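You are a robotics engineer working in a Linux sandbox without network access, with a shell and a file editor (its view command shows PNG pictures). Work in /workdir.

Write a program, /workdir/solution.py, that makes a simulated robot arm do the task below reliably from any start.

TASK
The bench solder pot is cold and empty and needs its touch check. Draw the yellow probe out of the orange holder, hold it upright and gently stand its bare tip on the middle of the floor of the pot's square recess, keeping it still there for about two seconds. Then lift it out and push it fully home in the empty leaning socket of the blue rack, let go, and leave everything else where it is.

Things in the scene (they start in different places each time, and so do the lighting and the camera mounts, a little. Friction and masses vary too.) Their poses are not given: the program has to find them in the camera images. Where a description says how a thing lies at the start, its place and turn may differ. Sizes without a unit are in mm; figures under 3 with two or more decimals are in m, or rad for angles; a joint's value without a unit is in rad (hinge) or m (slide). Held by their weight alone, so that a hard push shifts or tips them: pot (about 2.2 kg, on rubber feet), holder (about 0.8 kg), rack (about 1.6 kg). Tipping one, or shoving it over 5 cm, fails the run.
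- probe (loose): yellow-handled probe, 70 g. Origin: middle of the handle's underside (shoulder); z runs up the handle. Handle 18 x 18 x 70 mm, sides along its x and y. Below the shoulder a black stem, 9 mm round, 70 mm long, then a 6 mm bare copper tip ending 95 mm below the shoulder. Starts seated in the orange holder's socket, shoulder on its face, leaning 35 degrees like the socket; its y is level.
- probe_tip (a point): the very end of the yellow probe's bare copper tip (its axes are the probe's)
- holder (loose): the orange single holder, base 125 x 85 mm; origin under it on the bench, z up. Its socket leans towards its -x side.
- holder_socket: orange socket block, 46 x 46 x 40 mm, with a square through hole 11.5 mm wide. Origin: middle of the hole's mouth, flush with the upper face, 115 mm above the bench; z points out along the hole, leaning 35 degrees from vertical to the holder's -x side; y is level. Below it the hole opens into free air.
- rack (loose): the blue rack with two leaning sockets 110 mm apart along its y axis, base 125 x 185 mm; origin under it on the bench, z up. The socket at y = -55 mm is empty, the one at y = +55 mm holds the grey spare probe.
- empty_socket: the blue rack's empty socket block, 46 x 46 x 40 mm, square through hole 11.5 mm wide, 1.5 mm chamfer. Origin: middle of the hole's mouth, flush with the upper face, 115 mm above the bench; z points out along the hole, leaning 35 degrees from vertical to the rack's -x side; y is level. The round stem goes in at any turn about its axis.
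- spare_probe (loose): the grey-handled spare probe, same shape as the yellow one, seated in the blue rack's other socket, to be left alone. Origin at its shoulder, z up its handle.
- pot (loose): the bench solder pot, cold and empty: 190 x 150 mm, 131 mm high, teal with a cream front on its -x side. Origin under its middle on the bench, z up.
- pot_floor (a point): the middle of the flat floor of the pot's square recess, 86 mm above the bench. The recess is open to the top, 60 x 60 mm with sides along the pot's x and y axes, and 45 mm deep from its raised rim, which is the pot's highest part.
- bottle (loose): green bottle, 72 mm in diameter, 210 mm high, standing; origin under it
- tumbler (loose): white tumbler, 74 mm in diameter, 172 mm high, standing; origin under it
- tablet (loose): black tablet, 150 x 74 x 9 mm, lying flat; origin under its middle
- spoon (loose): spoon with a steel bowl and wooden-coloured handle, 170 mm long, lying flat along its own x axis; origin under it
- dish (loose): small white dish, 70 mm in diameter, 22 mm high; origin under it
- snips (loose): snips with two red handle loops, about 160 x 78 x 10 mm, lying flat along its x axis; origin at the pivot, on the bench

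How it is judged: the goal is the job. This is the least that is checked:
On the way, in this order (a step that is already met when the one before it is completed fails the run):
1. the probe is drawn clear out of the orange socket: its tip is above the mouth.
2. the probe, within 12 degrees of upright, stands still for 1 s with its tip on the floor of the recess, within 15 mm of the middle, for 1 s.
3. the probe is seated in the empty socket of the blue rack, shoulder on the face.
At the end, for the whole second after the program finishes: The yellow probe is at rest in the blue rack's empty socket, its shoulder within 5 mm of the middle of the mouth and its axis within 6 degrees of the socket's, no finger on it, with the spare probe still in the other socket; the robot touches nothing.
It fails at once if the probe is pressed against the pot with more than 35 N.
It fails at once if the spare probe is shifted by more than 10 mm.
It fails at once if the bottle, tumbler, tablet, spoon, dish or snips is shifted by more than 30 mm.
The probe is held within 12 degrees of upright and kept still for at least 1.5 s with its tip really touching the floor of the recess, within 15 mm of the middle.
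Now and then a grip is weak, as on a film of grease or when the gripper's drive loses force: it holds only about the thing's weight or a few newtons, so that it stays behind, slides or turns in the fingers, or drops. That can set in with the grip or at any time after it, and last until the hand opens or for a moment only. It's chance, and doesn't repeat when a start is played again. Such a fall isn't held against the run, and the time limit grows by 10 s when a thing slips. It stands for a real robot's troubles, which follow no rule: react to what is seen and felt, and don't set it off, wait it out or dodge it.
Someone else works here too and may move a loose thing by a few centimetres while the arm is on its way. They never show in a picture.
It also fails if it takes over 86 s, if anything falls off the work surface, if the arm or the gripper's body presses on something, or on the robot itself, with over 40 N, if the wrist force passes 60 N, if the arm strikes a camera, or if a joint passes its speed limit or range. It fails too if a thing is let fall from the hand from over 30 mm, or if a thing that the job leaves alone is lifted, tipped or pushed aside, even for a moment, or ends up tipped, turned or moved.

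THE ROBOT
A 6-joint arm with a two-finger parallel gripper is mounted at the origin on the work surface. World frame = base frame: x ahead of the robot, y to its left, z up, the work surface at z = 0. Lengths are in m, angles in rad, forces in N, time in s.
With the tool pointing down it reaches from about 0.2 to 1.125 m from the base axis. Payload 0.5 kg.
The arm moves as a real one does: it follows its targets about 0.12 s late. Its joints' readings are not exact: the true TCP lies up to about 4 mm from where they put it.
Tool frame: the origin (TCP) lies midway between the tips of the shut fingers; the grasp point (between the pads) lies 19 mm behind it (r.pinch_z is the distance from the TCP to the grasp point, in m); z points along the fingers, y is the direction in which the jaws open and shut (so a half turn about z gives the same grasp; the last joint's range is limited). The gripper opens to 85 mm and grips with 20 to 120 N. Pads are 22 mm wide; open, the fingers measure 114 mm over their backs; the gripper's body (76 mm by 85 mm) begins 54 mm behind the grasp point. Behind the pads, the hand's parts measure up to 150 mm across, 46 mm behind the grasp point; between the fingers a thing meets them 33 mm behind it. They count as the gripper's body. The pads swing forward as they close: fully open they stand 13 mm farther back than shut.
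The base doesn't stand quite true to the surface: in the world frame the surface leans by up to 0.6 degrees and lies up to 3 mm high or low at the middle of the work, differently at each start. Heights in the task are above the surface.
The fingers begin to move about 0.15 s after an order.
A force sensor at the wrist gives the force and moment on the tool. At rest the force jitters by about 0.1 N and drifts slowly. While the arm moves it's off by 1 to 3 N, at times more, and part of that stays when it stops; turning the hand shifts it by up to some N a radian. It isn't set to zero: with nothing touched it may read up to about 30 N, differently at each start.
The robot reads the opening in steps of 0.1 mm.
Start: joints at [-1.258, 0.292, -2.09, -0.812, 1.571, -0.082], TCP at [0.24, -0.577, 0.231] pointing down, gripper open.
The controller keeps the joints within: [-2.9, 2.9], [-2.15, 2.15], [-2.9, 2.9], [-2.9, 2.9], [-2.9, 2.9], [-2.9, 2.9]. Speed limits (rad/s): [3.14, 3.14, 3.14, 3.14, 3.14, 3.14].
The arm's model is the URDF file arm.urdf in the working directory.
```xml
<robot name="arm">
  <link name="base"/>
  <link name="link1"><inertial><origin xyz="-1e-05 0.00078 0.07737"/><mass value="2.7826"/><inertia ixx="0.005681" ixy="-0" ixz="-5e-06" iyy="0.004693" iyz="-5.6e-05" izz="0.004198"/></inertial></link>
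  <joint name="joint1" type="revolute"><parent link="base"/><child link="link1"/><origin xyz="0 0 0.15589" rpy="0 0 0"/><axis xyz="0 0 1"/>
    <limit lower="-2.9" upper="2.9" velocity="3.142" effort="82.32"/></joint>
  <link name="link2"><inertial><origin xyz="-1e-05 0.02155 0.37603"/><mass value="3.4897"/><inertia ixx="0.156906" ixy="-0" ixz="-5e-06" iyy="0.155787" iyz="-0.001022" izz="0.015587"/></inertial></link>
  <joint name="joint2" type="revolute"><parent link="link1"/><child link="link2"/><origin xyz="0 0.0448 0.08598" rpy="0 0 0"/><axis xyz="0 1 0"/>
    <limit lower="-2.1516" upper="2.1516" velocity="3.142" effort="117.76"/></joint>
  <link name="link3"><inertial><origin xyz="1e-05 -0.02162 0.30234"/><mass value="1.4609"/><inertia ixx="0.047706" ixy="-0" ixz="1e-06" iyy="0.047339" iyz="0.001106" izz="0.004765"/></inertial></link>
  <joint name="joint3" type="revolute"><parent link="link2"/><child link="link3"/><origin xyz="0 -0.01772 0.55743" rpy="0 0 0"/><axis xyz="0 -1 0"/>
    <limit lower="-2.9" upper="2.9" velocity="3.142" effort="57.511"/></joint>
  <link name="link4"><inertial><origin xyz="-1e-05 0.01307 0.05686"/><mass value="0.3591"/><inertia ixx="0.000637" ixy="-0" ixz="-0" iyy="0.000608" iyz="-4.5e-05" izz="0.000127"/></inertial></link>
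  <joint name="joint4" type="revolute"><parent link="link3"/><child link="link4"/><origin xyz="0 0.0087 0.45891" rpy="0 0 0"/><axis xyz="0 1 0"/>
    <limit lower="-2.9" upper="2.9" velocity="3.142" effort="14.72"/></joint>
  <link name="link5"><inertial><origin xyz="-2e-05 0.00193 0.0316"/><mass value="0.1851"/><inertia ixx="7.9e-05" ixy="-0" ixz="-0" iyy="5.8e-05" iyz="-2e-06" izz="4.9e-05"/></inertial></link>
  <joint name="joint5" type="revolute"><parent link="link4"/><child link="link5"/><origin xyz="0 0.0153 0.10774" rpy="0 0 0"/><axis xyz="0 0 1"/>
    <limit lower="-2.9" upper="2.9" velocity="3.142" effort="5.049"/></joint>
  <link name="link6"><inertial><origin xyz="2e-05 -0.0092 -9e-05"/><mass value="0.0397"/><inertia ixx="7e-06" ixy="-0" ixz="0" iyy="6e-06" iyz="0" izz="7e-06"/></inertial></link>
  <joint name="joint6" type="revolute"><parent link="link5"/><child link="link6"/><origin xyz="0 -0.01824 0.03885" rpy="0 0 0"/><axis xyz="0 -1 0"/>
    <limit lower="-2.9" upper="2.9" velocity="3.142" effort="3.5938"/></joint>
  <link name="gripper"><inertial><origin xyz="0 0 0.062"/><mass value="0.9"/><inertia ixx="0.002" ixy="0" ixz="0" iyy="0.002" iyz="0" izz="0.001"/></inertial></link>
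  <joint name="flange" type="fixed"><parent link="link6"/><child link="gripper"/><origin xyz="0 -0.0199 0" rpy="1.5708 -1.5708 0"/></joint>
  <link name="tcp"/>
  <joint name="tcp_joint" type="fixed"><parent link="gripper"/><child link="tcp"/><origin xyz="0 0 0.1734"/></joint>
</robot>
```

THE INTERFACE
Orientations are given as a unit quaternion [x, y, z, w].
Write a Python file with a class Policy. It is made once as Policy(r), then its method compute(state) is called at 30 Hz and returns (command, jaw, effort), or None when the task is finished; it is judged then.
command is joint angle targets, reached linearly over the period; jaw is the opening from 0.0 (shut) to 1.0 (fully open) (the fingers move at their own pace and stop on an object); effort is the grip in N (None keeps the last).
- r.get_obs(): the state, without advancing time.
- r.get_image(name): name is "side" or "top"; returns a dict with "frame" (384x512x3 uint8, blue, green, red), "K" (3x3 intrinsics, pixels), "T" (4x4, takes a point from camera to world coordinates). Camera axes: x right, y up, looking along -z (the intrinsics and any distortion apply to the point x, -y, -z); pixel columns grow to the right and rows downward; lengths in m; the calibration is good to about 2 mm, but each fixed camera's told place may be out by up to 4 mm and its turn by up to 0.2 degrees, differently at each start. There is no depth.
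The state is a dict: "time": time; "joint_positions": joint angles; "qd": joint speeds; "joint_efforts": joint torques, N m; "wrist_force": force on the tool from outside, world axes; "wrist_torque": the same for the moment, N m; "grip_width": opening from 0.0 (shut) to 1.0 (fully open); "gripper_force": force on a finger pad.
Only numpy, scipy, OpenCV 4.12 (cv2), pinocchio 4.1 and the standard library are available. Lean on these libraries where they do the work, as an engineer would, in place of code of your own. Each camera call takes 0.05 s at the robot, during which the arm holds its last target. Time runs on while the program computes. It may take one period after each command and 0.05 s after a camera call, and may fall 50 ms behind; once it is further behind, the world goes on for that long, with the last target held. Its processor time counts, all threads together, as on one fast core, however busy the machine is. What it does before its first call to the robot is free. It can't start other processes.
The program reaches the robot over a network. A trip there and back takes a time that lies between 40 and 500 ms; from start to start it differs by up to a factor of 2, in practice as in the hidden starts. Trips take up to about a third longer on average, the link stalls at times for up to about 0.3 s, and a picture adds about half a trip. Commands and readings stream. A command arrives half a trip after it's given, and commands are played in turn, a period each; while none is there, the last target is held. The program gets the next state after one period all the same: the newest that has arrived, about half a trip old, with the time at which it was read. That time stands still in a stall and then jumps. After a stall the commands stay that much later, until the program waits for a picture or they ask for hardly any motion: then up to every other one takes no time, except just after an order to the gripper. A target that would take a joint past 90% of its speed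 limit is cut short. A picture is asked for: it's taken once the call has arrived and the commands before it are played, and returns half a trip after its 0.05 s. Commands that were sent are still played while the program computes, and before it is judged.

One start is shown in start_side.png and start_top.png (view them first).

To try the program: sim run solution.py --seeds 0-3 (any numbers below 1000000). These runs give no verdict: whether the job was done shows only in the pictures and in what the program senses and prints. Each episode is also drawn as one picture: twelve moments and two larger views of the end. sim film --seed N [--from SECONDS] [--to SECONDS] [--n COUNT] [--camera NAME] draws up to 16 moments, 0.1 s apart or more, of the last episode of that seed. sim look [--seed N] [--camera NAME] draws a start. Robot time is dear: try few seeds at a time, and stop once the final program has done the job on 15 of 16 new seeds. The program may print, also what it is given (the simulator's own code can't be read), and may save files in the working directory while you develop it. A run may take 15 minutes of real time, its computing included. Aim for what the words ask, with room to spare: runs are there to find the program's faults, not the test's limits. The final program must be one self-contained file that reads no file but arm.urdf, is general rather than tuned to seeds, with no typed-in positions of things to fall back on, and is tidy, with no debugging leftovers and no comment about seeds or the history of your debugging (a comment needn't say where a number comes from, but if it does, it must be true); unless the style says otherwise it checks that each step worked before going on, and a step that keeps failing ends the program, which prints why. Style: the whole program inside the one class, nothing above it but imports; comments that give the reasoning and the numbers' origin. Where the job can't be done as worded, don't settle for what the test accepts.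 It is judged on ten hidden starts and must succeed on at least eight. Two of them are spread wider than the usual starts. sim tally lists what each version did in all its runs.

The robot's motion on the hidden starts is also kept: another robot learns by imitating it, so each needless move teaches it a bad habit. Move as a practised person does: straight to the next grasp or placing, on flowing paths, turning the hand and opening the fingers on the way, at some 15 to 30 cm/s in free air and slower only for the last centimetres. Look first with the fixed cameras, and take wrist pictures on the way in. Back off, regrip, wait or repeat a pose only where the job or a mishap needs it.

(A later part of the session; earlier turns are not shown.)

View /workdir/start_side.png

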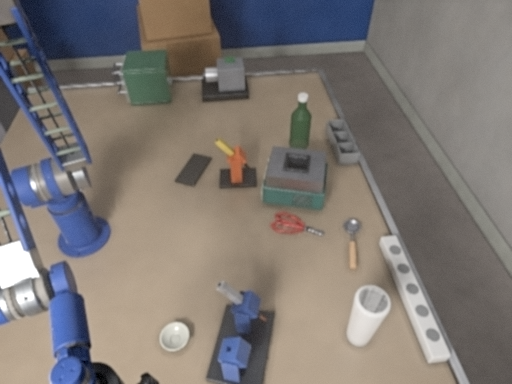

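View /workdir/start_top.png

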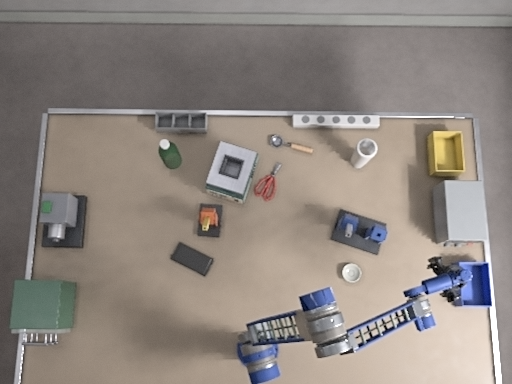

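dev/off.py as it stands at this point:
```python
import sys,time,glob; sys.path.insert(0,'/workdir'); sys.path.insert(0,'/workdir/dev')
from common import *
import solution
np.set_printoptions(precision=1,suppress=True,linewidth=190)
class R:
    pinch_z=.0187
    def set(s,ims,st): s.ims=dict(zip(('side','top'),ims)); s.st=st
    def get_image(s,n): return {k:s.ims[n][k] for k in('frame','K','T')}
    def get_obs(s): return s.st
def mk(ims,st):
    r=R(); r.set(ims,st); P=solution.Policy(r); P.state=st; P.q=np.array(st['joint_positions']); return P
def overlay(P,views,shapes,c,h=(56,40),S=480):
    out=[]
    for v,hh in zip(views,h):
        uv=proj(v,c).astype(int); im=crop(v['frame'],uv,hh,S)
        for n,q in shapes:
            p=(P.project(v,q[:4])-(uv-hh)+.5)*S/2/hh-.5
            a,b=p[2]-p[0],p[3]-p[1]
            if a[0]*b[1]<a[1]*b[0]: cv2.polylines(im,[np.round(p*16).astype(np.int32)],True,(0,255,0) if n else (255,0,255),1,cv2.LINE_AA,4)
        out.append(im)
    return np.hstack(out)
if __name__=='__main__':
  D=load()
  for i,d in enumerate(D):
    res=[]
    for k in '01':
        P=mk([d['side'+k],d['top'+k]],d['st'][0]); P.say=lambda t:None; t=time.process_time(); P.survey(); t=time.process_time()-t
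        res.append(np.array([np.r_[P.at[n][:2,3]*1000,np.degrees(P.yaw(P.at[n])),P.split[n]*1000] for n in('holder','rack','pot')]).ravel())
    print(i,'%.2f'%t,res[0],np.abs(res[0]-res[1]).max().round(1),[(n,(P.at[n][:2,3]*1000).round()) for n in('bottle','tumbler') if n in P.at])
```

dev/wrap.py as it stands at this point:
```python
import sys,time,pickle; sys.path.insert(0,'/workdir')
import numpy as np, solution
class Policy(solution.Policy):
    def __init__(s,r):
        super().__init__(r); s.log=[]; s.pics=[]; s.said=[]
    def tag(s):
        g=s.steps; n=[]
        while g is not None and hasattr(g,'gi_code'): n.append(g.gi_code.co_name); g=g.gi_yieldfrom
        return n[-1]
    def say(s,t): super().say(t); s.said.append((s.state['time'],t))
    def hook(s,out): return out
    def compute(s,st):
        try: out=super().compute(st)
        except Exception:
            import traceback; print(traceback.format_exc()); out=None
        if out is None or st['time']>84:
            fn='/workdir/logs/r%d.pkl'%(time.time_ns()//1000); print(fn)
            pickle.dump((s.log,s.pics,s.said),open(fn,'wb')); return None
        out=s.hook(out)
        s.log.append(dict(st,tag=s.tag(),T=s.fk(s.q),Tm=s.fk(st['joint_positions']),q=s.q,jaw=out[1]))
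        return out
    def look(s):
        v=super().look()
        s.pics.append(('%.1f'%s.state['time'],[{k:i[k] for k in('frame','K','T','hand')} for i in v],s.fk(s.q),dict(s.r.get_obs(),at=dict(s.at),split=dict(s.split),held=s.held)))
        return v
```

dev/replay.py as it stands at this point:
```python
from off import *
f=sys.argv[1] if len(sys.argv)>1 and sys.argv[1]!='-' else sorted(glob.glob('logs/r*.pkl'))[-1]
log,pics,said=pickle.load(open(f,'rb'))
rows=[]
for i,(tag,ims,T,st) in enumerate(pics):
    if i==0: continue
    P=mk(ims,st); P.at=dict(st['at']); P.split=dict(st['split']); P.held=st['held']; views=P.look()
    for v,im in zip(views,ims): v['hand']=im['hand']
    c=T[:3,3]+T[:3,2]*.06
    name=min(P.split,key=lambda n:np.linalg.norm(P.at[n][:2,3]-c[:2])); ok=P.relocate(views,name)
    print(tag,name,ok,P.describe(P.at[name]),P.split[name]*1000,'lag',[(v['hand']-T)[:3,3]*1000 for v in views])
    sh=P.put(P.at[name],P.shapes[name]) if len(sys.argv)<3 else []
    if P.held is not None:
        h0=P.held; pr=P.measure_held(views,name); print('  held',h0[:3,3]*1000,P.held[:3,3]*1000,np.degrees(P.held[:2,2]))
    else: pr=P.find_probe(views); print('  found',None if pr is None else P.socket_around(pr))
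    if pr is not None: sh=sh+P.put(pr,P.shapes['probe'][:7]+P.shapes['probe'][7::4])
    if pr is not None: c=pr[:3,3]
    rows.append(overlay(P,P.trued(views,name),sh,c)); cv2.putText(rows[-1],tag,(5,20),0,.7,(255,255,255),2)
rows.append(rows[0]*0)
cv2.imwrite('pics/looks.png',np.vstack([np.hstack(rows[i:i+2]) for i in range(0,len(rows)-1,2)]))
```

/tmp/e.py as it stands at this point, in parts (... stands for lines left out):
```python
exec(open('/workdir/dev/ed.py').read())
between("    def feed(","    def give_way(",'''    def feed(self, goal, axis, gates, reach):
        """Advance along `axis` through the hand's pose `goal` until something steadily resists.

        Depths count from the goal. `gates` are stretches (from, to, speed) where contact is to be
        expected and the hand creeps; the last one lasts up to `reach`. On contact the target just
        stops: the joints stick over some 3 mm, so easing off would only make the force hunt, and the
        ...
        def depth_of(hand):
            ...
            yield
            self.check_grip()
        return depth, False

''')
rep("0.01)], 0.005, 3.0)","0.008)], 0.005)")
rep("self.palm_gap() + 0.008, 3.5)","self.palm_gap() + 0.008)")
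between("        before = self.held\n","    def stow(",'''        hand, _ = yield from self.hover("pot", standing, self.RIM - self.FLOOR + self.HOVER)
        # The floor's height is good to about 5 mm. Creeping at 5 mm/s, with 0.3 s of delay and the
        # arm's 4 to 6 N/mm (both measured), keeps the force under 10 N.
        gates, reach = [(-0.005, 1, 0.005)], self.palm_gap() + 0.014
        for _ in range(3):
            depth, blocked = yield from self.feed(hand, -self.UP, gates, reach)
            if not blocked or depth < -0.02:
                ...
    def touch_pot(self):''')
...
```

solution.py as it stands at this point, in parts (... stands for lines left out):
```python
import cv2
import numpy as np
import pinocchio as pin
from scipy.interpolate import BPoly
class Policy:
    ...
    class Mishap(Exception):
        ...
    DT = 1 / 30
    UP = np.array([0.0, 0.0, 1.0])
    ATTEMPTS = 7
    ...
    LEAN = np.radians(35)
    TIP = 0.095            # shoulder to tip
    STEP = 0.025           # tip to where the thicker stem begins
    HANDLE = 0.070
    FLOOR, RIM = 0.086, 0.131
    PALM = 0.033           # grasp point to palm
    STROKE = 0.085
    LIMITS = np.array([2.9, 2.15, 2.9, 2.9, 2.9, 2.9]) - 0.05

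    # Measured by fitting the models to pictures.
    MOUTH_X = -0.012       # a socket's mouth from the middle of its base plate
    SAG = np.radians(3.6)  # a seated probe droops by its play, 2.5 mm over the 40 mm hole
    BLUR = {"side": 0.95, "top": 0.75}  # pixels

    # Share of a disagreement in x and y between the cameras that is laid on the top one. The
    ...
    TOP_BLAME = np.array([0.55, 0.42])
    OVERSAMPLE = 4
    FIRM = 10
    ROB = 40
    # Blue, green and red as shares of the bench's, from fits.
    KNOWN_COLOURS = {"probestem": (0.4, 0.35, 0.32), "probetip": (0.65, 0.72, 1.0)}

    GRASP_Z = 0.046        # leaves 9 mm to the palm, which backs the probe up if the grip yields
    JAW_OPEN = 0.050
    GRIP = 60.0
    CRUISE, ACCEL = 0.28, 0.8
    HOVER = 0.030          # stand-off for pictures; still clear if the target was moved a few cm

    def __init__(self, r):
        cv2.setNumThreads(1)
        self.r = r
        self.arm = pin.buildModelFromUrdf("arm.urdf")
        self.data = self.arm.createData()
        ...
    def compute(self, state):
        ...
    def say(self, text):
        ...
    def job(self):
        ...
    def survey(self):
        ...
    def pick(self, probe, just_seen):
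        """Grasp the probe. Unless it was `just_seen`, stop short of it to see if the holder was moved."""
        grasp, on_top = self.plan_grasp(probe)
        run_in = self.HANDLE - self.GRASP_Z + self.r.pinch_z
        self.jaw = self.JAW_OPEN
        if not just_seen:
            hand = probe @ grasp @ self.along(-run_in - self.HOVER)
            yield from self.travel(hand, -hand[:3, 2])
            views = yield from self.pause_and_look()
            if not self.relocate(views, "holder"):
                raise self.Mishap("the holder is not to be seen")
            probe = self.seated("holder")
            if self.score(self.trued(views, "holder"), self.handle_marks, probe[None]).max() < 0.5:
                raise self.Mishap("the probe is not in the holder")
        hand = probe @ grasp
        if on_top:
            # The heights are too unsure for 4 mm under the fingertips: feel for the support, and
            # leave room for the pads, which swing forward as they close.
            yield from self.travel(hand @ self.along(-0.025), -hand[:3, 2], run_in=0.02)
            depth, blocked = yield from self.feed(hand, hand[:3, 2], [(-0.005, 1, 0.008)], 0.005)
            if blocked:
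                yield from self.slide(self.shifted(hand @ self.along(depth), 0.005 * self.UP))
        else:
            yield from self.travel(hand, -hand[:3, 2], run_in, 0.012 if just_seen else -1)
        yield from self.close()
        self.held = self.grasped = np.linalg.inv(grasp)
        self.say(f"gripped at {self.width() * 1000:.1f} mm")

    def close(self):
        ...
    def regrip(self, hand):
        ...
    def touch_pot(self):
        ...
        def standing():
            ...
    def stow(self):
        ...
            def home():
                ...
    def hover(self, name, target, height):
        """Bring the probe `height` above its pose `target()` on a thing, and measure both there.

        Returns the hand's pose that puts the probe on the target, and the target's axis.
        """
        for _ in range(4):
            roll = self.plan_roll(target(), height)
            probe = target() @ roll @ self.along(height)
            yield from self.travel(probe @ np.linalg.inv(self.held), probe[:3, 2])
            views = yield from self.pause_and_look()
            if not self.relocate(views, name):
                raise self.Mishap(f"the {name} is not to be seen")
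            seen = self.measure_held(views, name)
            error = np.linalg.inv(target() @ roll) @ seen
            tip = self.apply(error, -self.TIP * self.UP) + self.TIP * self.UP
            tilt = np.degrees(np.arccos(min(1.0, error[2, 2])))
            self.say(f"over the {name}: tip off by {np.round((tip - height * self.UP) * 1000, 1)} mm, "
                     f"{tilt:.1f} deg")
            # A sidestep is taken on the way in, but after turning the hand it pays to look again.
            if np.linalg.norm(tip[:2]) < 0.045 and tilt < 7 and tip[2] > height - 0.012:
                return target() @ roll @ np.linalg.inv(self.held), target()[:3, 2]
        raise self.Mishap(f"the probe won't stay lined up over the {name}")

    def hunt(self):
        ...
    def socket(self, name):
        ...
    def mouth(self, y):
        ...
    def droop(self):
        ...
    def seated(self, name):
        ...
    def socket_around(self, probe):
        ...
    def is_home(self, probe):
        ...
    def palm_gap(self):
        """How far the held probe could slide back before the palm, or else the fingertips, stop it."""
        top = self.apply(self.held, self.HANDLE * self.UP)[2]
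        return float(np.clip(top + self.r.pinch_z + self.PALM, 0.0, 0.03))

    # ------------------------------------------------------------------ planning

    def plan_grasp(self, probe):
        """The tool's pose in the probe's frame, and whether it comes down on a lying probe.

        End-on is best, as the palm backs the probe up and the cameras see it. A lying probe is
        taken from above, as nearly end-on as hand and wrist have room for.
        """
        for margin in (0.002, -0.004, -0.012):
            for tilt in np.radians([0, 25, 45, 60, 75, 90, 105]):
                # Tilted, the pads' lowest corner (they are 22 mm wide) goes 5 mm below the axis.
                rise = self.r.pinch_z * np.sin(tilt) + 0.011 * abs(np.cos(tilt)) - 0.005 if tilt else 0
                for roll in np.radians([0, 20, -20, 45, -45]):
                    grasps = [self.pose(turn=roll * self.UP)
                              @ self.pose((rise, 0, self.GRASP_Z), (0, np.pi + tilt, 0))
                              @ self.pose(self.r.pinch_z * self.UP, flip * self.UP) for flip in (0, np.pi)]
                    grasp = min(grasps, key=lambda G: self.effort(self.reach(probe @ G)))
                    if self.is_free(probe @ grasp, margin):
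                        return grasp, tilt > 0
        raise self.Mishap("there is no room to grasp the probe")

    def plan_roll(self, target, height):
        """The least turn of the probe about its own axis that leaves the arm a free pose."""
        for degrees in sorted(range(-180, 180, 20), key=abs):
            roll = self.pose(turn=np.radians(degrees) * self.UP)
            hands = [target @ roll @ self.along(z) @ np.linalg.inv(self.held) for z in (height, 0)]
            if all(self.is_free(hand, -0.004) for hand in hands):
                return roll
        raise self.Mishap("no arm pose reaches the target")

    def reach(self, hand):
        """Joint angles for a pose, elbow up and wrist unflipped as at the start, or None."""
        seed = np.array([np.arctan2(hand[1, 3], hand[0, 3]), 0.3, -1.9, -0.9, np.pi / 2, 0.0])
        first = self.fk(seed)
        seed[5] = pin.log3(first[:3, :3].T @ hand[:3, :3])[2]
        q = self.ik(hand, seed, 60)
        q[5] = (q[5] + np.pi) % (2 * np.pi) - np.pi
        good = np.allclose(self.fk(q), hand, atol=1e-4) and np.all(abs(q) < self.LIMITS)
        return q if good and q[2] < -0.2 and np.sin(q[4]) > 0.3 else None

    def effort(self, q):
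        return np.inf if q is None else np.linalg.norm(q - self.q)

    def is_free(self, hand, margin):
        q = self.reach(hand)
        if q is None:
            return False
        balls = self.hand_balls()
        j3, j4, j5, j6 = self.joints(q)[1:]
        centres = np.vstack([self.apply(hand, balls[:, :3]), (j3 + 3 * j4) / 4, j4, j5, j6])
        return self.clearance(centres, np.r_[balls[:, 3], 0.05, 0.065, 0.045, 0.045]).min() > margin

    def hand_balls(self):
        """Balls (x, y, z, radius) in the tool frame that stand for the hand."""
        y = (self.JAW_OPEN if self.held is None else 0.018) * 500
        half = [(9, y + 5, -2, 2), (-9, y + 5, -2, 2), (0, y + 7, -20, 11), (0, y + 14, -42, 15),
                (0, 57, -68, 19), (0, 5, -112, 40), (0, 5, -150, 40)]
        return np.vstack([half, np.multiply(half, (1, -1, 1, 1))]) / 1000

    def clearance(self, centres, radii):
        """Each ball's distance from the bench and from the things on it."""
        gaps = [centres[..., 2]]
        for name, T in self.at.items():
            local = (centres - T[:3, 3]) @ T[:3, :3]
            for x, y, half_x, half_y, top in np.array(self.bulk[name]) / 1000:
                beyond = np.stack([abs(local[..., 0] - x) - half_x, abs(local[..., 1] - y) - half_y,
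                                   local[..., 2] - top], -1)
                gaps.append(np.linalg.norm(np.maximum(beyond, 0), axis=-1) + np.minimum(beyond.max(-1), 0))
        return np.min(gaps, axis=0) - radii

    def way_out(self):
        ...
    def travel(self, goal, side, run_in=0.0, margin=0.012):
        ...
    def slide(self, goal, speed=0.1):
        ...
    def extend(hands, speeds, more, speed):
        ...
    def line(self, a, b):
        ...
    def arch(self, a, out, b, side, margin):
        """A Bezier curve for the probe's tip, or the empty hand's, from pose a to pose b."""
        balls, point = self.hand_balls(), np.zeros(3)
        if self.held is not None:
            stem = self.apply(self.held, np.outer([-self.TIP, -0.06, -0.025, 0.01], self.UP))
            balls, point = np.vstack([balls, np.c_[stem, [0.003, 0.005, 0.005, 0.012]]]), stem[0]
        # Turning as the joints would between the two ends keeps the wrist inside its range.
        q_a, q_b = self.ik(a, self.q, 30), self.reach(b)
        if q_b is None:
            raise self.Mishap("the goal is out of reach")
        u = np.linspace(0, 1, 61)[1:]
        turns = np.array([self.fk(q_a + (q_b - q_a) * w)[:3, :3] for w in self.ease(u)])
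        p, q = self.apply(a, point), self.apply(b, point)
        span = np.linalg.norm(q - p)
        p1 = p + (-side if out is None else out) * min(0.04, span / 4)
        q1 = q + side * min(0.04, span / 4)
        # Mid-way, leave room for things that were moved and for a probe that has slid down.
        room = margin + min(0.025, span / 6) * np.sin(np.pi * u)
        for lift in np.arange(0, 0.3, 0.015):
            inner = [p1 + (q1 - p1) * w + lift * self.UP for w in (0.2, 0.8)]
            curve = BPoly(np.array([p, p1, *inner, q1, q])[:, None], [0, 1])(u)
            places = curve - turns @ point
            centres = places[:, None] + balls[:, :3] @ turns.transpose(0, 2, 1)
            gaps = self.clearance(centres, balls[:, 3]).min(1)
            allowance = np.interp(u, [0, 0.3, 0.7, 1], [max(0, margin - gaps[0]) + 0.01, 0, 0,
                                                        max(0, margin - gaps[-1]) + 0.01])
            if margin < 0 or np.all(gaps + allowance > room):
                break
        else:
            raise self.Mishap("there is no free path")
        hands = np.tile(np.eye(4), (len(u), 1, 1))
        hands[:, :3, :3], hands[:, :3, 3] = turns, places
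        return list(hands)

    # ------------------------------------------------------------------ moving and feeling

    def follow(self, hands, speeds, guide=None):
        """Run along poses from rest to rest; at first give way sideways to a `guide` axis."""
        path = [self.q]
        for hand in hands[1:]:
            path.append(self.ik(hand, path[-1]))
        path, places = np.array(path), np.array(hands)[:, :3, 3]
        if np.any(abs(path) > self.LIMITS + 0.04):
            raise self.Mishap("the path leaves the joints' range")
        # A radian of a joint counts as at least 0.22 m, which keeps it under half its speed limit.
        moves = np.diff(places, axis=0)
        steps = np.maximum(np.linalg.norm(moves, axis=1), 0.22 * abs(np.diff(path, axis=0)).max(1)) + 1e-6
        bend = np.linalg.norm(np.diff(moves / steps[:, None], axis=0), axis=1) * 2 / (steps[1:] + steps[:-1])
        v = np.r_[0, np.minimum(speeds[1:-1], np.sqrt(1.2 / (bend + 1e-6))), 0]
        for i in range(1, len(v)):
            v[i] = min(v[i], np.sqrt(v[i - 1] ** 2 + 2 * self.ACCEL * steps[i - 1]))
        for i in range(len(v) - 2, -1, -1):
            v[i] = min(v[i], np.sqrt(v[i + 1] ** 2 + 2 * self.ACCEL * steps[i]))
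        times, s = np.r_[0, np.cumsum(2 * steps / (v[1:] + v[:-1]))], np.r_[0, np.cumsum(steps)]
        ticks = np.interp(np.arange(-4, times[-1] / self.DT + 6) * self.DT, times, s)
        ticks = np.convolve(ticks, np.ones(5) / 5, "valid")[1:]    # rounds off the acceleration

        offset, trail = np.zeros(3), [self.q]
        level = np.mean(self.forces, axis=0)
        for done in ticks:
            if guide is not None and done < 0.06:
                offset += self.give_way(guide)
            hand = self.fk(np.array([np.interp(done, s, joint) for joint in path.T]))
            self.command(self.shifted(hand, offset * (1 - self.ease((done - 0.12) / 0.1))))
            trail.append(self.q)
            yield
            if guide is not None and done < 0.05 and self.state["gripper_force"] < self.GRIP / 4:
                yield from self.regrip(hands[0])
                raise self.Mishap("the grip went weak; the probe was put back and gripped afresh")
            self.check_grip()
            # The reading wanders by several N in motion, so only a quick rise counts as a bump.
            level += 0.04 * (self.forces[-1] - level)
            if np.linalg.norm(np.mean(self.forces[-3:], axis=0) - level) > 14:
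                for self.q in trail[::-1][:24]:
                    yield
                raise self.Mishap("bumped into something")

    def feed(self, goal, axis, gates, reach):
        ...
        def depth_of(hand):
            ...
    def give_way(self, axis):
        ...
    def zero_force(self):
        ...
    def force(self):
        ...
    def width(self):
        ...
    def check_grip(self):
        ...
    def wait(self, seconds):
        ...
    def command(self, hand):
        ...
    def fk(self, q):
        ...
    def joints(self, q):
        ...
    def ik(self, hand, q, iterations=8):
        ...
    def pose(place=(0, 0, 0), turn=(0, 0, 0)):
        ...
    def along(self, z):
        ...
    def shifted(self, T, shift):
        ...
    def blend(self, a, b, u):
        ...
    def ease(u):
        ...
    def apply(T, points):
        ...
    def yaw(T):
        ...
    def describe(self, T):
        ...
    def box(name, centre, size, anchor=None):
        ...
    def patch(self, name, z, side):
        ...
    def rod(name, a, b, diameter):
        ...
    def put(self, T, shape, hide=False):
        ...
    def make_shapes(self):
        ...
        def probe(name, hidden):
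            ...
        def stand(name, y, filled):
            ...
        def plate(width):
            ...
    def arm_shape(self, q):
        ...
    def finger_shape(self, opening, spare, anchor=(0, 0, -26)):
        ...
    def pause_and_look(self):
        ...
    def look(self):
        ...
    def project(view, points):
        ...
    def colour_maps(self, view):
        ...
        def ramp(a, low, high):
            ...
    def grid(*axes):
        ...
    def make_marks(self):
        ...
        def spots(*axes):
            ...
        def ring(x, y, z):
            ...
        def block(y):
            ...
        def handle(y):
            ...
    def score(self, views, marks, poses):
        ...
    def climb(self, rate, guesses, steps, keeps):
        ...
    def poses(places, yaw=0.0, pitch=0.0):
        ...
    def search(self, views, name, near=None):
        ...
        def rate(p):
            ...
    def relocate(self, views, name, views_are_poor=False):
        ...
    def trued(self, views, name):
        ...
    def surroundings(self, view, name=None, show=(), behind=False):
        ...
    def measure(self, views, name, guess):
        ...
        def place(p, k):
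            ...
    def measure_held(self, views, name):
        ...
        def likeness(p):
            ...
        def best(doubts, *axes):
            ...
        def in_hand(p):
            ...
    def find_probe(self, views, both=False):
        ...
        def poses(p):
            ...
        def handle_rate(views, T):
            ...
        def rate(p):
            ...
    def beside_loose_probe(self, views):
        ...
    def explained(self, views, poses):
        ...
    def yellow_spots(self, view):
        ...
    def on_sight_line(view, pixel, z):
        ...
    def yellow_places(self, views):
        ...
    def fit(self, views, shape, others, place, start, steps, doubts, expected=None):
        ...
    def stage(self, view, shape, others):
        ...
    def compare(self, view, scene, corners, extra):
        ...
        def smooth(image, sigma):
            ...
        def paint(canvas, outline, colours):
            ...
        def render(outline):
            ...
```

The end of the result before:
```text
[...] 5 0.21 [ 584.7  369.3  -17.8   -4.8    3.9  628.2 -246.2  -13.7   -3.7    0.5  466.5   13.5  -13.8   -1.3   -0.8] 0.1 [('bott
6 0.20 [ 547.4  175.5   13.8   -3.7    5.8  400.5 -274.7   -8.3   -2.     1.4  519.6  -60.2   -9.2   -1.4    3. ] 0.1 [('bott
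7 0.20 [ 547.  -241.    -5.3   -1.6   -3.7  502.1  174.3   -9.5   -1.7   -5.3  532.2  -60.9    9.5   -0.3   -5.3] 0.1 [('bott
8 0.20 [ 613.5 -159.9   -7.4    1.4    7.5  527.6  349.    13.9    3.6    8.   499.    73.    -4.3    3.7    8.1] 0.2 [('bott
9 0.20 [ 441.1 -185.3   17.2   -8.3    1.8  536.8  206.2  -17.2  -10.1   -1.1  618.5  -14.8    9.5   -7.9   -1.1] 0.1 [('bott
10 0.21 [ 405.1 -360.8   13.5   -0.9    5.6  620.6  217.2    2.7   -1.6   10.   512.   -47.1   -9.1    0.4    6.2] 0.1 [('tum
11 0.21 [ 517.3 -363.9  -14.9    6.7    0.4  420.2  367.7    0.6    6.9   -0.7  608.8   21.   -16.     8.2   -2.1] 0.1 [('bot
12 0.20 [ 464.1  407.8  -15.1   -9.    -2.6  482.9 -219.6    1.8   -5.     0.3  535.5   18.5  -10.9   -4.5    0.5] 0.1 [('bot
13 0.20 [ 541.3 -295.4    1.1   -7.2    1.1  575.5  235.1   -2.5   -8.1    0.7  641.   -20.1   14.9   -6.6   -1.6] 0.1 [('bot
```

```bash
cd /workdir; sed -i 's/held=s.held)/held=s.held,grasped=s.grasped)/' dev/wrap.py; cat > dev/run.sh <<'E'
sim run ${2:-dev/wrap.py} --seeds $1 | grep -v -e '  0.0 s ' -e 'printed:' -e 'drawn, pic' | sed 's/(forces smoothed.*limit)//'
E
sh dev/run.sh 2-3; sh dev/run.sh 6-7
```

```text
seed 2: ran (27.29 s, 0.78 s of it while the program computed)
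  peaks : {'wrist_N': 7.77, 'joint_speed': 0.39}
      7.4 s  gripped at 17.2 mm
     10.6 s  over the pot: tip off by [1.5 7.4 6.4] mm, 0.2 deg
     15.9 s  stood on the floor with 7.2 N, +0.4 mm deeper than expected
     18.1 s  over the rack: tip off by [ 1.8 -3.2 -0.9] mm, 1.0 deg
     24.1 s  pushed home with 5.7 N, +1.6 mm deeper than expected
     25.3 s  done: the probe is home in the rack
    /workdir/logs/r1799215795473745.pkl
seed 3: ran (28.05 s, 0.78 s of it while the program computed)
  peaks : {'wrist_N': 7.68, 'joint_speed': 0.35}; upsets: ['pot was moved 25 mm at 10.5 s']
      7.2 s  gripped at 17.2 mm
     10.4 s  the pot is now at [488.3  29.2   0. ] mm, turned 3.2 deg
     10.4 s  over the pot: tip off by [ 13.3 -20.7   4.2] mm, 0.4 deg
     15.9 s  stood on the floor with 7.3 N, -0.1 mm deeper than expected
     18.6 s  over the rack: tip off by [ 2.2  1.1 -2.3] mm, 1.5 deg
     24.6 s  pushed home with 5.9 N, +2.1 mm deeper than expected
     26.0 s  done: the probe is home in the rack
    /workdir/logs/r1799215794423446.pkl
2 run
seed 6: ran (25.31 s, 0.69 s of it while the program computed)
  peaks : {'wrist_N': 7.51, 'joint_speed': 0.41}
      5.9 s  gripped at 17.2 mm
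      8.7 s  over the pot: tip off by [ 2.3  0.5 -0. ] mm, 0.0 deg
     13.9 s  stood on the floor with 7.0 N, -1.9 mm deeper than expected
     15.9 s  over the rack: tip off by [0.1 0.2 1. ] mm, 0.8 deg
     21.9 s  pushed home with 6.9 N, -1.6 mm deeper than expected
     23.2 s  done: the probe is home in the rack
    /workdir/logs/r1799215825500259.pkl
seed 7: ran (27.67 s, 0.72 s of it while the program computed)
  peaks : {'wrist_N': 8.56, 'joint_speed': 0.41}
      6.8 s  gripped at 17.2 mm
      9.8 s  over the pot: tip off by [2.8 2.1 1.9] mm, 0.3 deg
     15.4 s  stood on the floor with 8.2 N, -0.8 mm deeper than expected
     17.9 s  over the rack: tip off by [ 1.3 -2.4  1.6] mm, 1.3 deg
     24.3 s  pushed home with 6.5 N, +2.3 mm deeper than expected
     25.6 s  done: the probe is home in the rack
    /workdir/logs/r1799215828176184.pkl
2 run
```

```bash
cd /workdir; cat > dev/mkdrop.sh <<'E'
# $1 = which follow() after the grip, $2 = seconds into it, $3 = start delay
cat dev/wrap.py > dev/drop.py
cat >> dev/drop.py <<EOF
    legs=0; ticks=0; dropped=False
    def job(s):
        yield from s.wait(${3:-0})
        yield from super().job()
    def follow(s,*a):
        if s.held is not None: s.legs+=1; s.ticks=0
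        yield from super().follow(*a)
    def hook(s,out):
        s.ticks+=1
        if s.legs==$1 and not s.dropped and s.ticks>=$2*30:
            if s.ticks>$2*30+${4:-8}: s.dropped=True
            return out[0],0.0195/0.085,out[2]
        return out
EOF
E
sh dev/mkdrop.sh 1 1.75 2; sh dev/run.sh 3 dev/drop.py
```

```text
seed 3: ran (21.32 s, 0.92 s of it while the program computed)
  peaks : {'wrist_N': 3.0, 'joint_speed': 0.35}
      1.9 s  pot at [501.3   7.4   0. ] mm, turned 3.0 deg
      1.9 s  holder at [436.7 296.    0. ] mm, turned -13.7 deg
      1.9 s  rack at [ 558.2 -340.9    0. ] mm, turned 0.9 deg
      9.2 s  gripped at 17.2 mm
     11.7 s  mishap: the probe slipped out of the fingers
     12.3 s  probe found at [239.  273.8  13.6] mm, turned 157.2 deg
     12.3 s  mishap: there is no free path
     13.7 s  probe found at [239.  273.7  13.5] mm, turned 157.2 deg
     13.7 s  mishap: there is no free path
     15.2 s  probe found at [238.9 273.7  13.5] mm, turned 157.2 deg
     15.2 s  mishap: there is no free path
     16.5 s  probe found at [239.  273.8  13.6] mm, turned 157.2 deg
     16.5 s  mishap: there is no free path
     17.9 s  probe found at [239.  273.7  13.5] mm, turned 157.2 deg
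     17.9 s  mishap: there is no free path
     19.3 s  probe found at [239.  273.7  13.6] mm, turned 157.2 deg
     19.3 s  mishap: there is no free path
     19.3 s  giving up after 7 attempts: there is no free path
    /workdir/logs/r1799215882180658.pkl
1 run
```

```bash
cd /workdir; python dev/replay.py - x | head -8; cp $(ls -t pics/film_*_3.png | head -1) pics/f.png; python -c "
import cv2;a=cv2.imread('pics/looks.png');cv2.imwrite('pics/looks.png',a[:480])"
```

View /workdir/pics/f.png

View /workdir/pics/looks.png

```text
6.6 holder True [436.6 296.    0. ] mm, turned -13.7 deg [ 1.2 -4.3] lag [array([-1.6,  0.2,  1.9]), array([-0.9,  0.6,  0.4])]
  found ('holder', np.float64(0.0042972371998012265))
12.3 pot True [501.1   8.1   0. ] mm, turned 3.1 deg [ 1.6 -3.8] lag [array([-0.2,  0.1, -0.2]), array([ 0. , -0.1, -0.1])]
  found (None, None)
13.7 pot True [501.2   8.1   0. ] mm, turned 3.1 deg [ 1.5 -3.7] lag [array([ 0. , -0.1, -0.1]), array([ 0. , -0.1, -0.1])]
  found (None, None)
15.2 pot True [501.1   8.1   0. ] mm, turned 3.1 deg [ 1.5 -3.8] lag [array([ 0. , -0.1, -0.1]), array([ 0. , -0.1, -0.1])]
  found (None, None)
```

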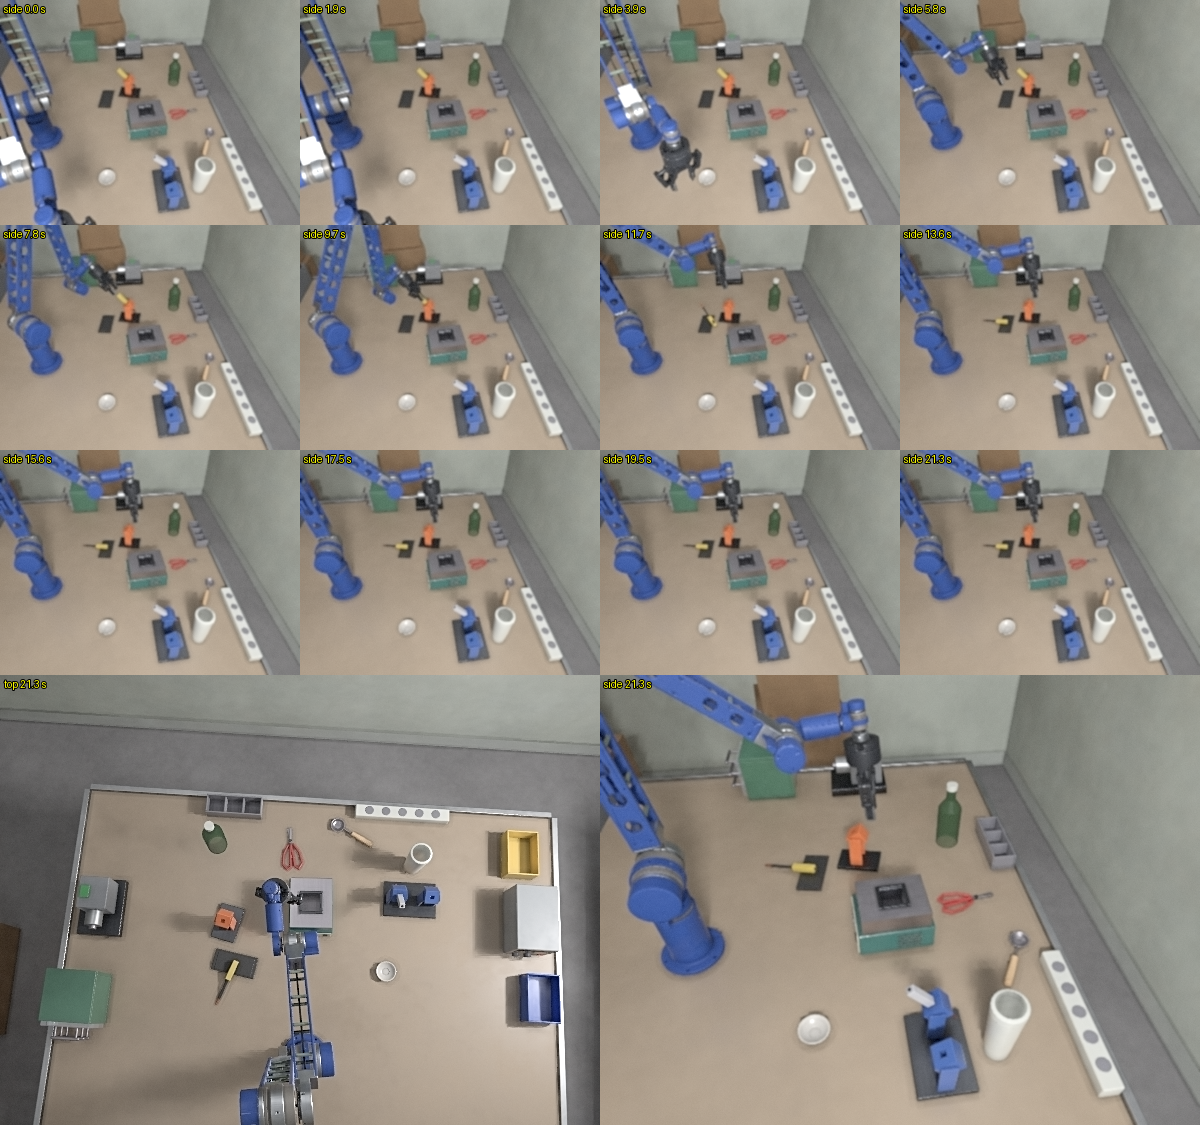

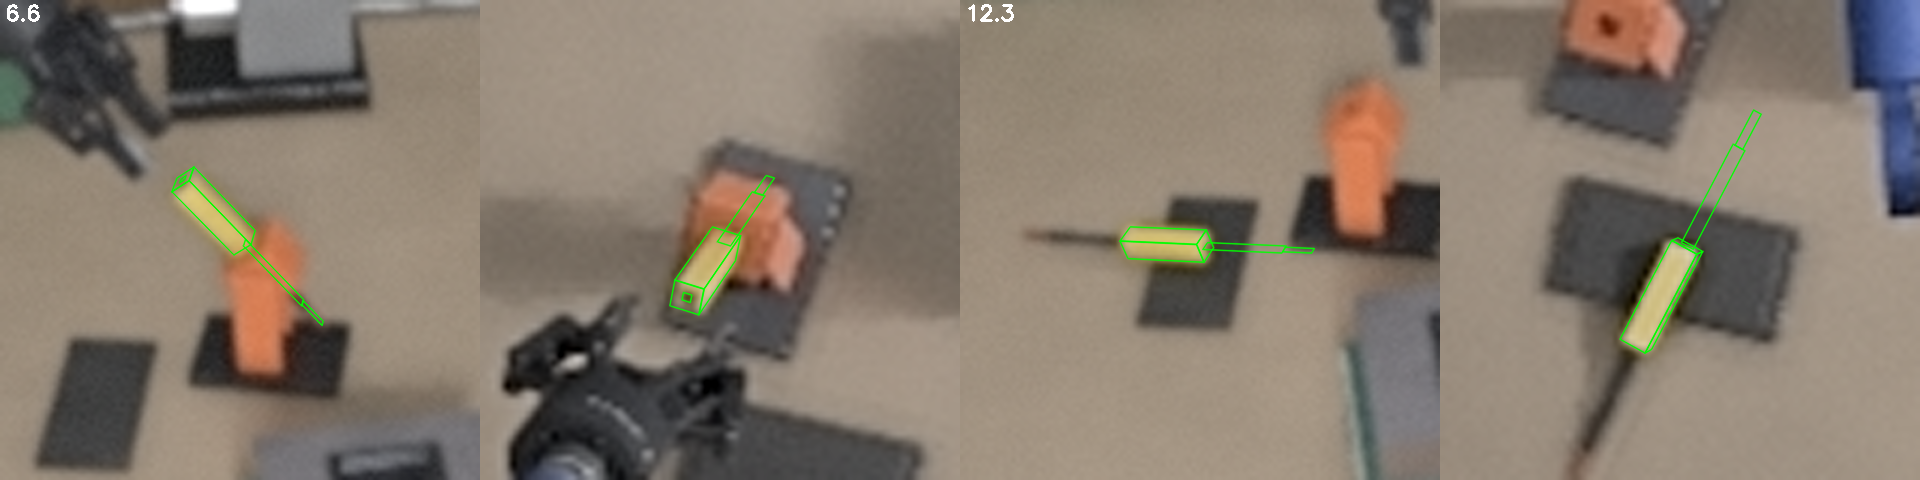

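```bash
cd /workdir; python - <<'E'
s=open('dev/replay.py').read()
s=s.replace("rows=[]\n","rows=[]; P0=mk(pics[0][1],pics[0][3]); P0.look()\n").replace("P.held=st['held'];","P.held=st['held']; P.grasped=st.get('grasped'); P.old_lines=P0.old_lines;")
open('dev/replay.py','w').write(s)
E
cat > dev/mock.py <<'E'
from off import *
import collections,traceback
D=load(); rng=np.random.default_rng(int(sys.argv[1])); mode=sys.argv[2]; res=collections.Counter(); S=[]
for d in D:
    P=mk([d['side0'],d['top0']],d['st'][0]); P.say=lambda t:0; P.survey(); S.append((P,dict(P.at),P.q.copy()))
worst=[]
for n in range(int(sys.argv[3])):
    P,at,q0=S[n%14]; P.at=dict(at); P.q=q0.copy(); P.held=None; P.forces=[np.zeros(3)]*6; P.tare=np.zeros(3); P.state=dict(P.state,gripper_force=60,grip_width=.2); info=[]
    if mode=='wide':
        for k in('holder','rack','pot'): P.at[k]=P.shifted(at[k],(rng.uniform(-.08,.08),0,0))@P.pose(turn=(0,0,rng.uniform(-.45,.45)))
    def run(g,name):
        Q=[P.q]
        for _ in g: Q.append(P.q)
        Q=np.array(Q); j=np.array([P.joints(q) for q in Q[::3]]); H=np.array([P.fk(q) for q in Q])
        c=P.clearance(j[:,2:],np.array([.06,.045,.045])).min()
        info.append('%s %.1fs v%.1f c%.0f z%.2f'%(name,len(Q)/30,np.abs(np.diff(Q,axis=0)).max()*30,c*1000,H[:,2,3].max()))
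        if c<-.002 or np.abs(np.diff(Q,axis=0)).max()*30>2.2: raise P.Mishap('bad path '+name)
    stage='grasp'
    try:
        if mode=='drop':
            while 1:
                pr=P.poses(np.array([[rng.uniform(.25,.75),rng.uniform(-.45,.45),.009]]),rng.uniform(0,6.3),-np.pi/2)[0]
                if rng.random()<.15: pr[:3,3]=P.at['pot'][:3,3]+(rng.uniform(-.04,.04),rng.uniform(-.04,.04),.14)
                if P.clearance(P.apply(pr,np.outer(np.linspace(-.09,.065,8),P.UP)),0).min()>.0085: break
            P.q=P.reach(P.pose(P.at['pot'][:3,3]+(0,0.1,.3),(0,np.pi,0)))
        else: pr=P.seated('holder')
        G,top=P.plan_grasp(pr); hand=pr@G; info.append('tilt %.0f'%np.degrees(np.arccos(-G[2,2])))
        stage='go'
        if top: run(P.travel(hand@P.along(-.025),-hand[:3,2],run_in=.02),'go')
        else: run(P.travel(hand@P.along(-.068),-hand[:3,2]),'go')
        P.command(hand); P.held=P.grasped=np.linalg.inv(G)
        for name,T,h in(('pot',P.pose(P.at['pot'][:3,3]+(0,0,.181),(0,0,(P.yaw(P.at['holder'])+P.yaw(P.at['rack']))/2)),.057),('rack',P.socket('rack'),.12)):
            stage=name; roll=P.plan_roll(T,h); info.append('roll %.0f'%np.degrees(P.yaw(roll))); p=T@roll@P.along(h)
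            run(P.travel(p@np.linalg.inv(P.held),p[:3,2]),name); P.q=P.ik(T@roll@np.linalg.inv(P.held),P.q,20)
        res['ok']+=1
        if n<6: print(info)
    except P.Mishap as e:
        res[stage+': '+str(e)]+=1
        if res[stage+': '+str(e)]<4: print('FAIL',stage,e,P.describe(pr),'clear %.0f'%(1000*P.clearance(P.apply(pr,.046*P.UP)+(0,0,.05),0)),info)
print(res)
E
export OMP_NUM_THREADS=1 OPENBLAS_NUM_THREADS=1; python dev/mock.py 0 wide 100; python dev/mock.py 0 drop 150
```

```text
['tilt 0', 'go 4.0s v1.1 c235 z0.25', 'roll 0', 'pot 2.9s v1.1 c167 z0.29', 'roll 0', 'rack 2.8s v1.3 c226 z0.36']
FAIL go the path leaves the joints' range [405.7 267.6 114.6] mm, turned 21.2 deg clear 81 ['tilt 0']
['tilt 0', 'go 4.5s v0.8 c235 z0.25', 'roll 0', 'pot 3.6s v0.7 c167 z0.29', 'roll 0', 'rack 2.3s v1.3 c226 z0.35']
['tilt 0', 'go 3.4s v1.0 c215 z0.25', 'roll 0', 'pot 3.5s v1.3 c159 z0.29', 'roll 0', 'rack 2.7s v1.1 c226 z0.35']
['tilt 0', 'go 3.9s v1.0 c235 z0.25', 'roll 0', 'pot 3.2s v1.0 c167 z0.29', 'roll 0', 'rack 2.9s v0.8 c226 z0.40']
['tilt 0', 'go 4.3s v0.8 c235 z0.25', 'roll 0', 'pot 3.1s v0.8 c167 z0.29', 'roll 0', 'rack 2.3s v1.3 c226 z0.35']
FAIL go the goal is out of reach [ 401.6 -185.1  114.6] mm, turned -0.8 deg clear 81 ['tilt 0']
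FAIL go the path leaves the joints' range [405.4 324.7 114.6] mm, turned 8.7 deg clear 81 ['tilt 0']
FAIL go the path leaves the joints' range [458.3 265.1 114.6] mm, turned 33.5 deg clear 81 ['tilt 0']
FAIL rack no arm pose reaches the target [ 482.3 -238.5  114.6] mm, turned -11.1 deg clear 81 ['tilt 0', 'go 2.1s v1.3 c169 z0.25', 'roll 0', 'pot 2.8s v1.3 c107 z0.29']
FAIL rack no arm pose reaches the target [545.5 177.1 114.6] mm, turned -7.2 deg clear 81 ['tilt 0', 'go 3.5s v0.8 c199 z0.25', 'roll 0', 'pot 2.9s v1.3 c143 z0.29']
FAIL rack no arm pose reaches the target [ 521.5 -240.8  114.6] mm, turned -0.9 deg clear 81 ['tilt 0', 'go 2.1s v1.1 c220 z0.25', 'roll 0', 'pot 2.8s v1.3 c164 z0.29']
Counter({'ok': 85, "go: the path leaves the joints' range": 11, 'rack: no arm pose reaches the target': 3, 'go: the goal is out of reach': 1})
['tilt 60', 'go 2.9s v1.3 c150 z0.31', 'roll 0', 'pot 2.8s v1.3 c126 z0.30', 'roll 0', 'rack 2.8s v0.8 c150 z0.37']
Traceback (most recent call last):
  File "/workdir/dev/mock.py", line 27, in <module>
    G,top=P.plan_grasp(pr); hand=pr@G; info.append('tilt %.0f'%np.degrees(np.arccos(-G[2,2])))
          ~~~~~~~~~~~~^^^^
  File "/workdir/solution.py", line 340, in plan_grasp
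    grasp = min(grasps, key=lambda G: self.effort(self.reach(probe @ G)))
  File "/workdir/solution.py", line 340, in <lambda>
    grasp = min(grasps, key=lambda G: self.effort(self.reach(probe @ G)))
                                      ~~~~~~~~~~~^^^^^^^^^^^^^^^^^^^^^^^
  File "/workdir/solution.py", line 365, in effort
    return np.inf if q is None else np.linalg.norm(q - self.q)
                                                   ~~^~~~~~~~
TypeError: unsupported operand type(s) for -: 'float' and 'NoneType'
```

```bash
cd /workdir; cat > /tmp/e.py <<'E'
exec(open('/workdir/dev/ed.py').read())
between("    def plan_grasp(","    def hand_balls(",'''    def plan_grasp(self, probe):
        """The tool's pose in the probe's frame, tilted from end-on towards the probe's upper side.

        End-on is best, as the palm backs the probe up and the cameras see it. The tilt is the least
        that leaves hand and arm room, both here and at the rack.
        """
        name, out = self.socket_around(probe)
        for margin in (0.002, -0.004, -0.012):
            for tilt in np.radians([0, 15, 30, 45, 60, 75, 90, 105]):
                # On a lying probe the pads' lowest corner (they are 22 mm wide) goes 5 mm below the axis.
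                rise = max(0, self.r.pinch_z * np.sin(tilt) + 0.011 * abs(np.cos(tilt)) - 0.005)
                rise *= tilt > 0 and not name
                for roll in np.radians([0] if name else [0, 20, -20, 45, -45]):
                    grasps = [self.pose(turn=roll * self.UP)
                              @ self.pose((rise, 0, self.GRASP_Z), (0, np.pi + tilt, 0))
                              @ self.pose(self.r.pinch_z * self.UP, flip * self.UP) for flip in (0, np.pi)]
                    for grasp in sorted(grasps, key=lambda G: self.effort(self.reach(probe @ G))):
                        hands = [probe @ grasp, probe @ grasp @ self.along(-0.07)]
                        if name:
                            hands.append(probe @ self.along(self.TIP + 0.045 - out) @ grasp)
                        if (all(self.is_free(hand, margin) for hand in hands)
                                and self.plan_roll(self.socket("rack"), 0.135, grasp, 60 if name else 180) is not None):
                            return grasp
        raise self.Mishap("there is no room to grasp the probe")

    def plan_roll(self, target, height, grasp, most=180):
        """The least turn of the probe about its axis that frees the arm at and above the target, or None."""
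        for degrees in sorted(range(-most, most + 1, 20), key=abs):
            roll = self.pose(turn=np.radians(degrees) * self.UP)
            if all(self.is_free(target @ roll @ self.along(z) @ grasp, -0.004) for z in (height, 0)):
                return roll
        return None

    def reach(self, hand):
        """Joint angles for a pose, elbow up and wrist unflipped as at the start, or None."""
        seed = np.array([np.arctan2(hand[1, 3], hand[0, 3]), 0.3, -1.9, -0.9, np.pi / 2, 0.0])
        first = self.fk(seed)
        seed[5] = pin.log3(first[:3, :3].T @ hand[:3, :3])[2]
        q = self.ik(hand, seed, 30)
        q[5] = (q[5] + np.pi) % (2 * np.pi) - np.pi
        return q if self.is_good(q, hand) else None

    def is_good(self, q, hand, slack=0.0):
        """Whether the joints give the pose, within their ranges and clear of the singular ones."""
        return (abs(self.fk(q) - hand).max() < 1e-4 and np.all(abs(q) < self.LIMITS + slack)
                and q[2] < -0.2 and np.sin(q[4]) > 0.3 - slack)

    def effort(self, q):
        return np.inf if q is None else np.linalg.norm(q - self.q)

    def is_free(self, hand, margin):
        q = self.reach(hand)
        if q is None:
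            return False
        balls = self.hand_balls()
        return min(self.clearance(self.apply(hand, balls[:, :3]), balls[:, 3]).min(), self.wrist_room(q)) > margin

    def wrist_room(self, q):
        j3, j4, j5, j6 = self.joints(q)[1:]
        return self.clearance(np.array([(j3 + 3 * j4) / 4, j4, j5, j6]), np.array([0.05, 0.065, 0.045, 0.045])).min()

''')
rep('''        gaps = [centres[..., 2]]
''','''        # The robot's base and shoulder count as a post 0.17 m across and 0.3 m high.
        gaps = [centres[..., 2], np.maximum(np.hypot(centres[..., 0], centres[..., 1]) - 0.085, centres[..., 2] - 0.3)]
''')
rep("LIMITS = np.array([2.9, 2.15, 2.9, 2.9, 2.9, 2.9]) - 0.05\n","""
    # Inside the joints' ranges; the elbow's also keeps the wrist 0.22 m from the shoulder.
    LIMITS = np.array([2.8, 2.05, 2.75, 2.8, 2.8, 2.8])
""")
rep("abs(path) > self.LIMITS + 0.04","abs(path) > self.LIMITS + 0.09")
between("        # Mid-way, leave room","    # ------------------------------------------------------------------ moving",'''        outward = (p + q) * (1, 1, 0) / np.linalg.norm((p + q)[:2])
        hands = np.tile(np.eye(4), (len(u), 1, 1))
        hands[:, :3, :3] = turns
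        # The arch rises to clear things, and bows outward if the arm would have to fold too far.
        # Mid-way it leaves extra room, if it can, for things that were moved or a probe that slid.
        detours = sorted(self.grid(np.arange(0, 0.3, 0.015), np.arange(0, 0.3, 0.04)), key=sum)
        for room in (margin + min(0.025, span / 6) * np.sin(np.pi * u), min(margin, 0.002)):
            for lift, bow in detours:
                inner = [p1 + (q1 - p1) * w + lift * self.UP + bow * outward for w in (0.2, 0.8)]
                curve = BPoly(np.array([p, p1, *inner, q1, q])[:, None], [0, 1])(u)
                hands[:, :3, 3] = curve - turns @ point
                centres = hands[:, None, :3, 3] + balls[:, :3] @ turns.transpose(0, 2, 1)
                gaps = self.clearance(centres, balls[:, 3]).min(1)
                # Near its ends the path can't have more room than the ends themselves.
                possible = np.minimum(gaps[0] + 0.3 * u ** 2, gaps[-1] + 0.3 * (1 - u) ** 2) - 0.004
                if np.all(gaps > np.minimum(room, possible)) and self.arm_can_follow(hands, q_a):
                    return list(hands)
        raise self.Mishap("there is no free path")

    def arm_can_follow(self, hands, q):
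        room = min(self.wrist_room(q), 0) - 0.012
        for hand in hands[2::3]:
            before, q = q, self.ik(hand, q)
            if not self.is_good(q, hand, 0.05) or abs(q - before).max() > 0.7 or self.wrist_room(q) < room:
                return False
        return True

''')
rep("""        grasp, on_top = self.plan_grasp(probe)
""","""        grasp = self.plan_grasp(probe)
""")
rep("        if on_top:\n","        if grasp[0, 3] + self.r.pinch_z * -grasp[0, 2] > 1e-6 or grasp[2, 2] > -0.999 and not self.socket_around(probe)[0]:\n")
rep("        if grasp[0, 3] + self.r.pinch_z * -grasp[0, 2] > 1e-6 or grasp[2, 2] > -0.999 and not self.socket_around(probe)[0]:\n","        if grasp[2, 2] > -0.999 and not self.socket_around(probe)[0]:\n")
rep('''            roll = self.plan_roll(target(), height)
''','''            roll = self.plan_roll(target(), height, np.linalg.inv(self.held))
            if roll is None:
                raise self.Mishap(f"no pose of the arm reaches the {name}")
''')
rep("self.RIM - self.FLOOR + self.HOVER)","self.RIM - self.FLOOR + 0.015)")
rep("HOVER = 0.030 ","HOVER = 0.025 ")
save()
E
python /tmp/e.py; python - <<'E'
s=open('dev/mock.py').read()
s=s.replace("G,top=P.plan_grasp(pr);","t0=time.process_time(); G=P.plan_grasp(pr); tm.append(time.process_time()-t0); top=mode=='drop'; tilts[round(np.degrees(np.arccos(-G[2,2])))]+=1;").replace("worst=[]","tm=[];tilts=collections.Counter()").replace("P.plan_roll(T,h);","P.plan_roll(T,h,G);").replace("print(res)","print(res,tilts,'plan time',np.max(tm),np.mean(tm))").replace("P.at['pot'][:3,3]+(0,0.1,.3),(0,np.pi,0)","P.at['pot'][:3,3]+(0,0.1,.3),np.pi*np.array([np.cos(P.yaw(P.fk(q0))/2),np.sin(P.yaw(P.fk(q0))/2),0])").replace("if n<6","if n<4").replace("c<-.002","c<-.01")
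s=s.replace("for k in('holder','rack','pot'): P.at[k]","for k in('holder','rack'): P.at[k]").replace("-.45,.45)))","-.35,.35)))")
open('dev/mock.py','w').write(s)
E
export OMP_NUM_THREADS=1 OPENBLAS_NUM_THREADS=1; python dev/mock.py 0 usual 14 & python dev/mock.py 0 wide 150 >/tmp/a & python dev/mock.py 0 drop 150 > /tmp/b; wait; cat /tmp/a /tmp/b
```

```text
['tilt 0', 'go 3.9s v1.1 c27 z0.28', 'roll 0', 'pot 2.9s v1.3 c116 z0.29', 'roll 0', 'rack 2.8s v1.1 c159 z0.36']
['tilt 15', 'go 3.7s v1.1 c25 z0.27', 'roll 0', 'pot 3.7s v1.1 c48 z0.29', 'roll 0', 'rack 2.3s v1.3 c91 z0.34']
['tilt 0', 'go 4.3s v0.9 c56 z0.25', 'roll 0', 'pot 3.4s v0.7 c167 z0.29', 'roll 0', 'rack 2.4s v1.1 c226 z0.35']
['tilt 0', 'go 3.4s v0.8 c27 z0.25', 'roll 0', 'pot 3.3s v1.3 c79 z0.29', 'roll 0', 'rack 2.5s v0.6 c226 z0.30']
Counter({'ok': 14}) Counter({0: 11, 15: 3}) plan time 0.008928549999999813 0.0038075198571427193
['tilt 0', 'go 4.0s v1.1 c30 z0.25', 'roll 0', 'pot 2.8s v1.2 c139 z0.29', 'roll 0', 'rack 2.8s v1.3 c88 z0.36']
['tilt 15', 'go 3.6s v0.9 c25 z0.26', 'roll 0', 'pot 3.4s v1.2 c67 z0.29', 'roll 0', 'rack 2.2s v1.1 c121 z0.30']
['tilt 0', 'go 4.2s v0.9 c35 z0.25', 'roll 0', 'pot 3.3s v0.8 c165 z0.29', 'roll 0', 'rack 2.3s v1.3 c226 z0.35']
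['tilt 0', 'go 3.6s v0.8 c60 z0.25', 'roll 0', 'pot 3.1s v1.1 c167 z0.29', 'roll 0', 'rack 2.5s v1.1 c226 z0.35']
Counter({'ok': 150}) Counter({0: 116, 15: 30, 30: 4}) plan time 0.008462319999999579 0.003475381360000025
['tilt 75', 'go 2.0s v1.3 c107 z0.31', 'roll 0', 'pot 2.5s v1.3 c120 z0.30', 'roll 0', 'rack 2.8s v0.7 c118 z0.37']
['tilt 45', 'go 1.9s v1.2 c10 z0.31', 'roll -40', 'pot 3.5s v1.3 c11 z0.29', 'roll 20', 'rack 5.2s v1.3 c176 z0.31']
['tilt 15', 'go 2.5s v1.3 c21 z0.31', 'roll 0', 'pot 2.5s v1.3 c12 z0.29', 'roll 0', 'rack 2.4s v1.1 c220 z0.35']
Traceback (most recent call last):
  File "/workdir/dev/mock.py", line 33, in <module>
    stage=name; roll=P.plan_roll(T,h,G); info.append('roll %.0f'%np.degrees(P.yaw(roll))); p=T@roll@P.along(h)
                                                                            ~~~~~^^^^^^
  File "/workdir/solution.py", line 679, in yaw
    return np.arctan2(T[1, 0], T[0, 0])
                      ~^^^^^^
TypeError: 'NoneType' object is not subscriptable
```

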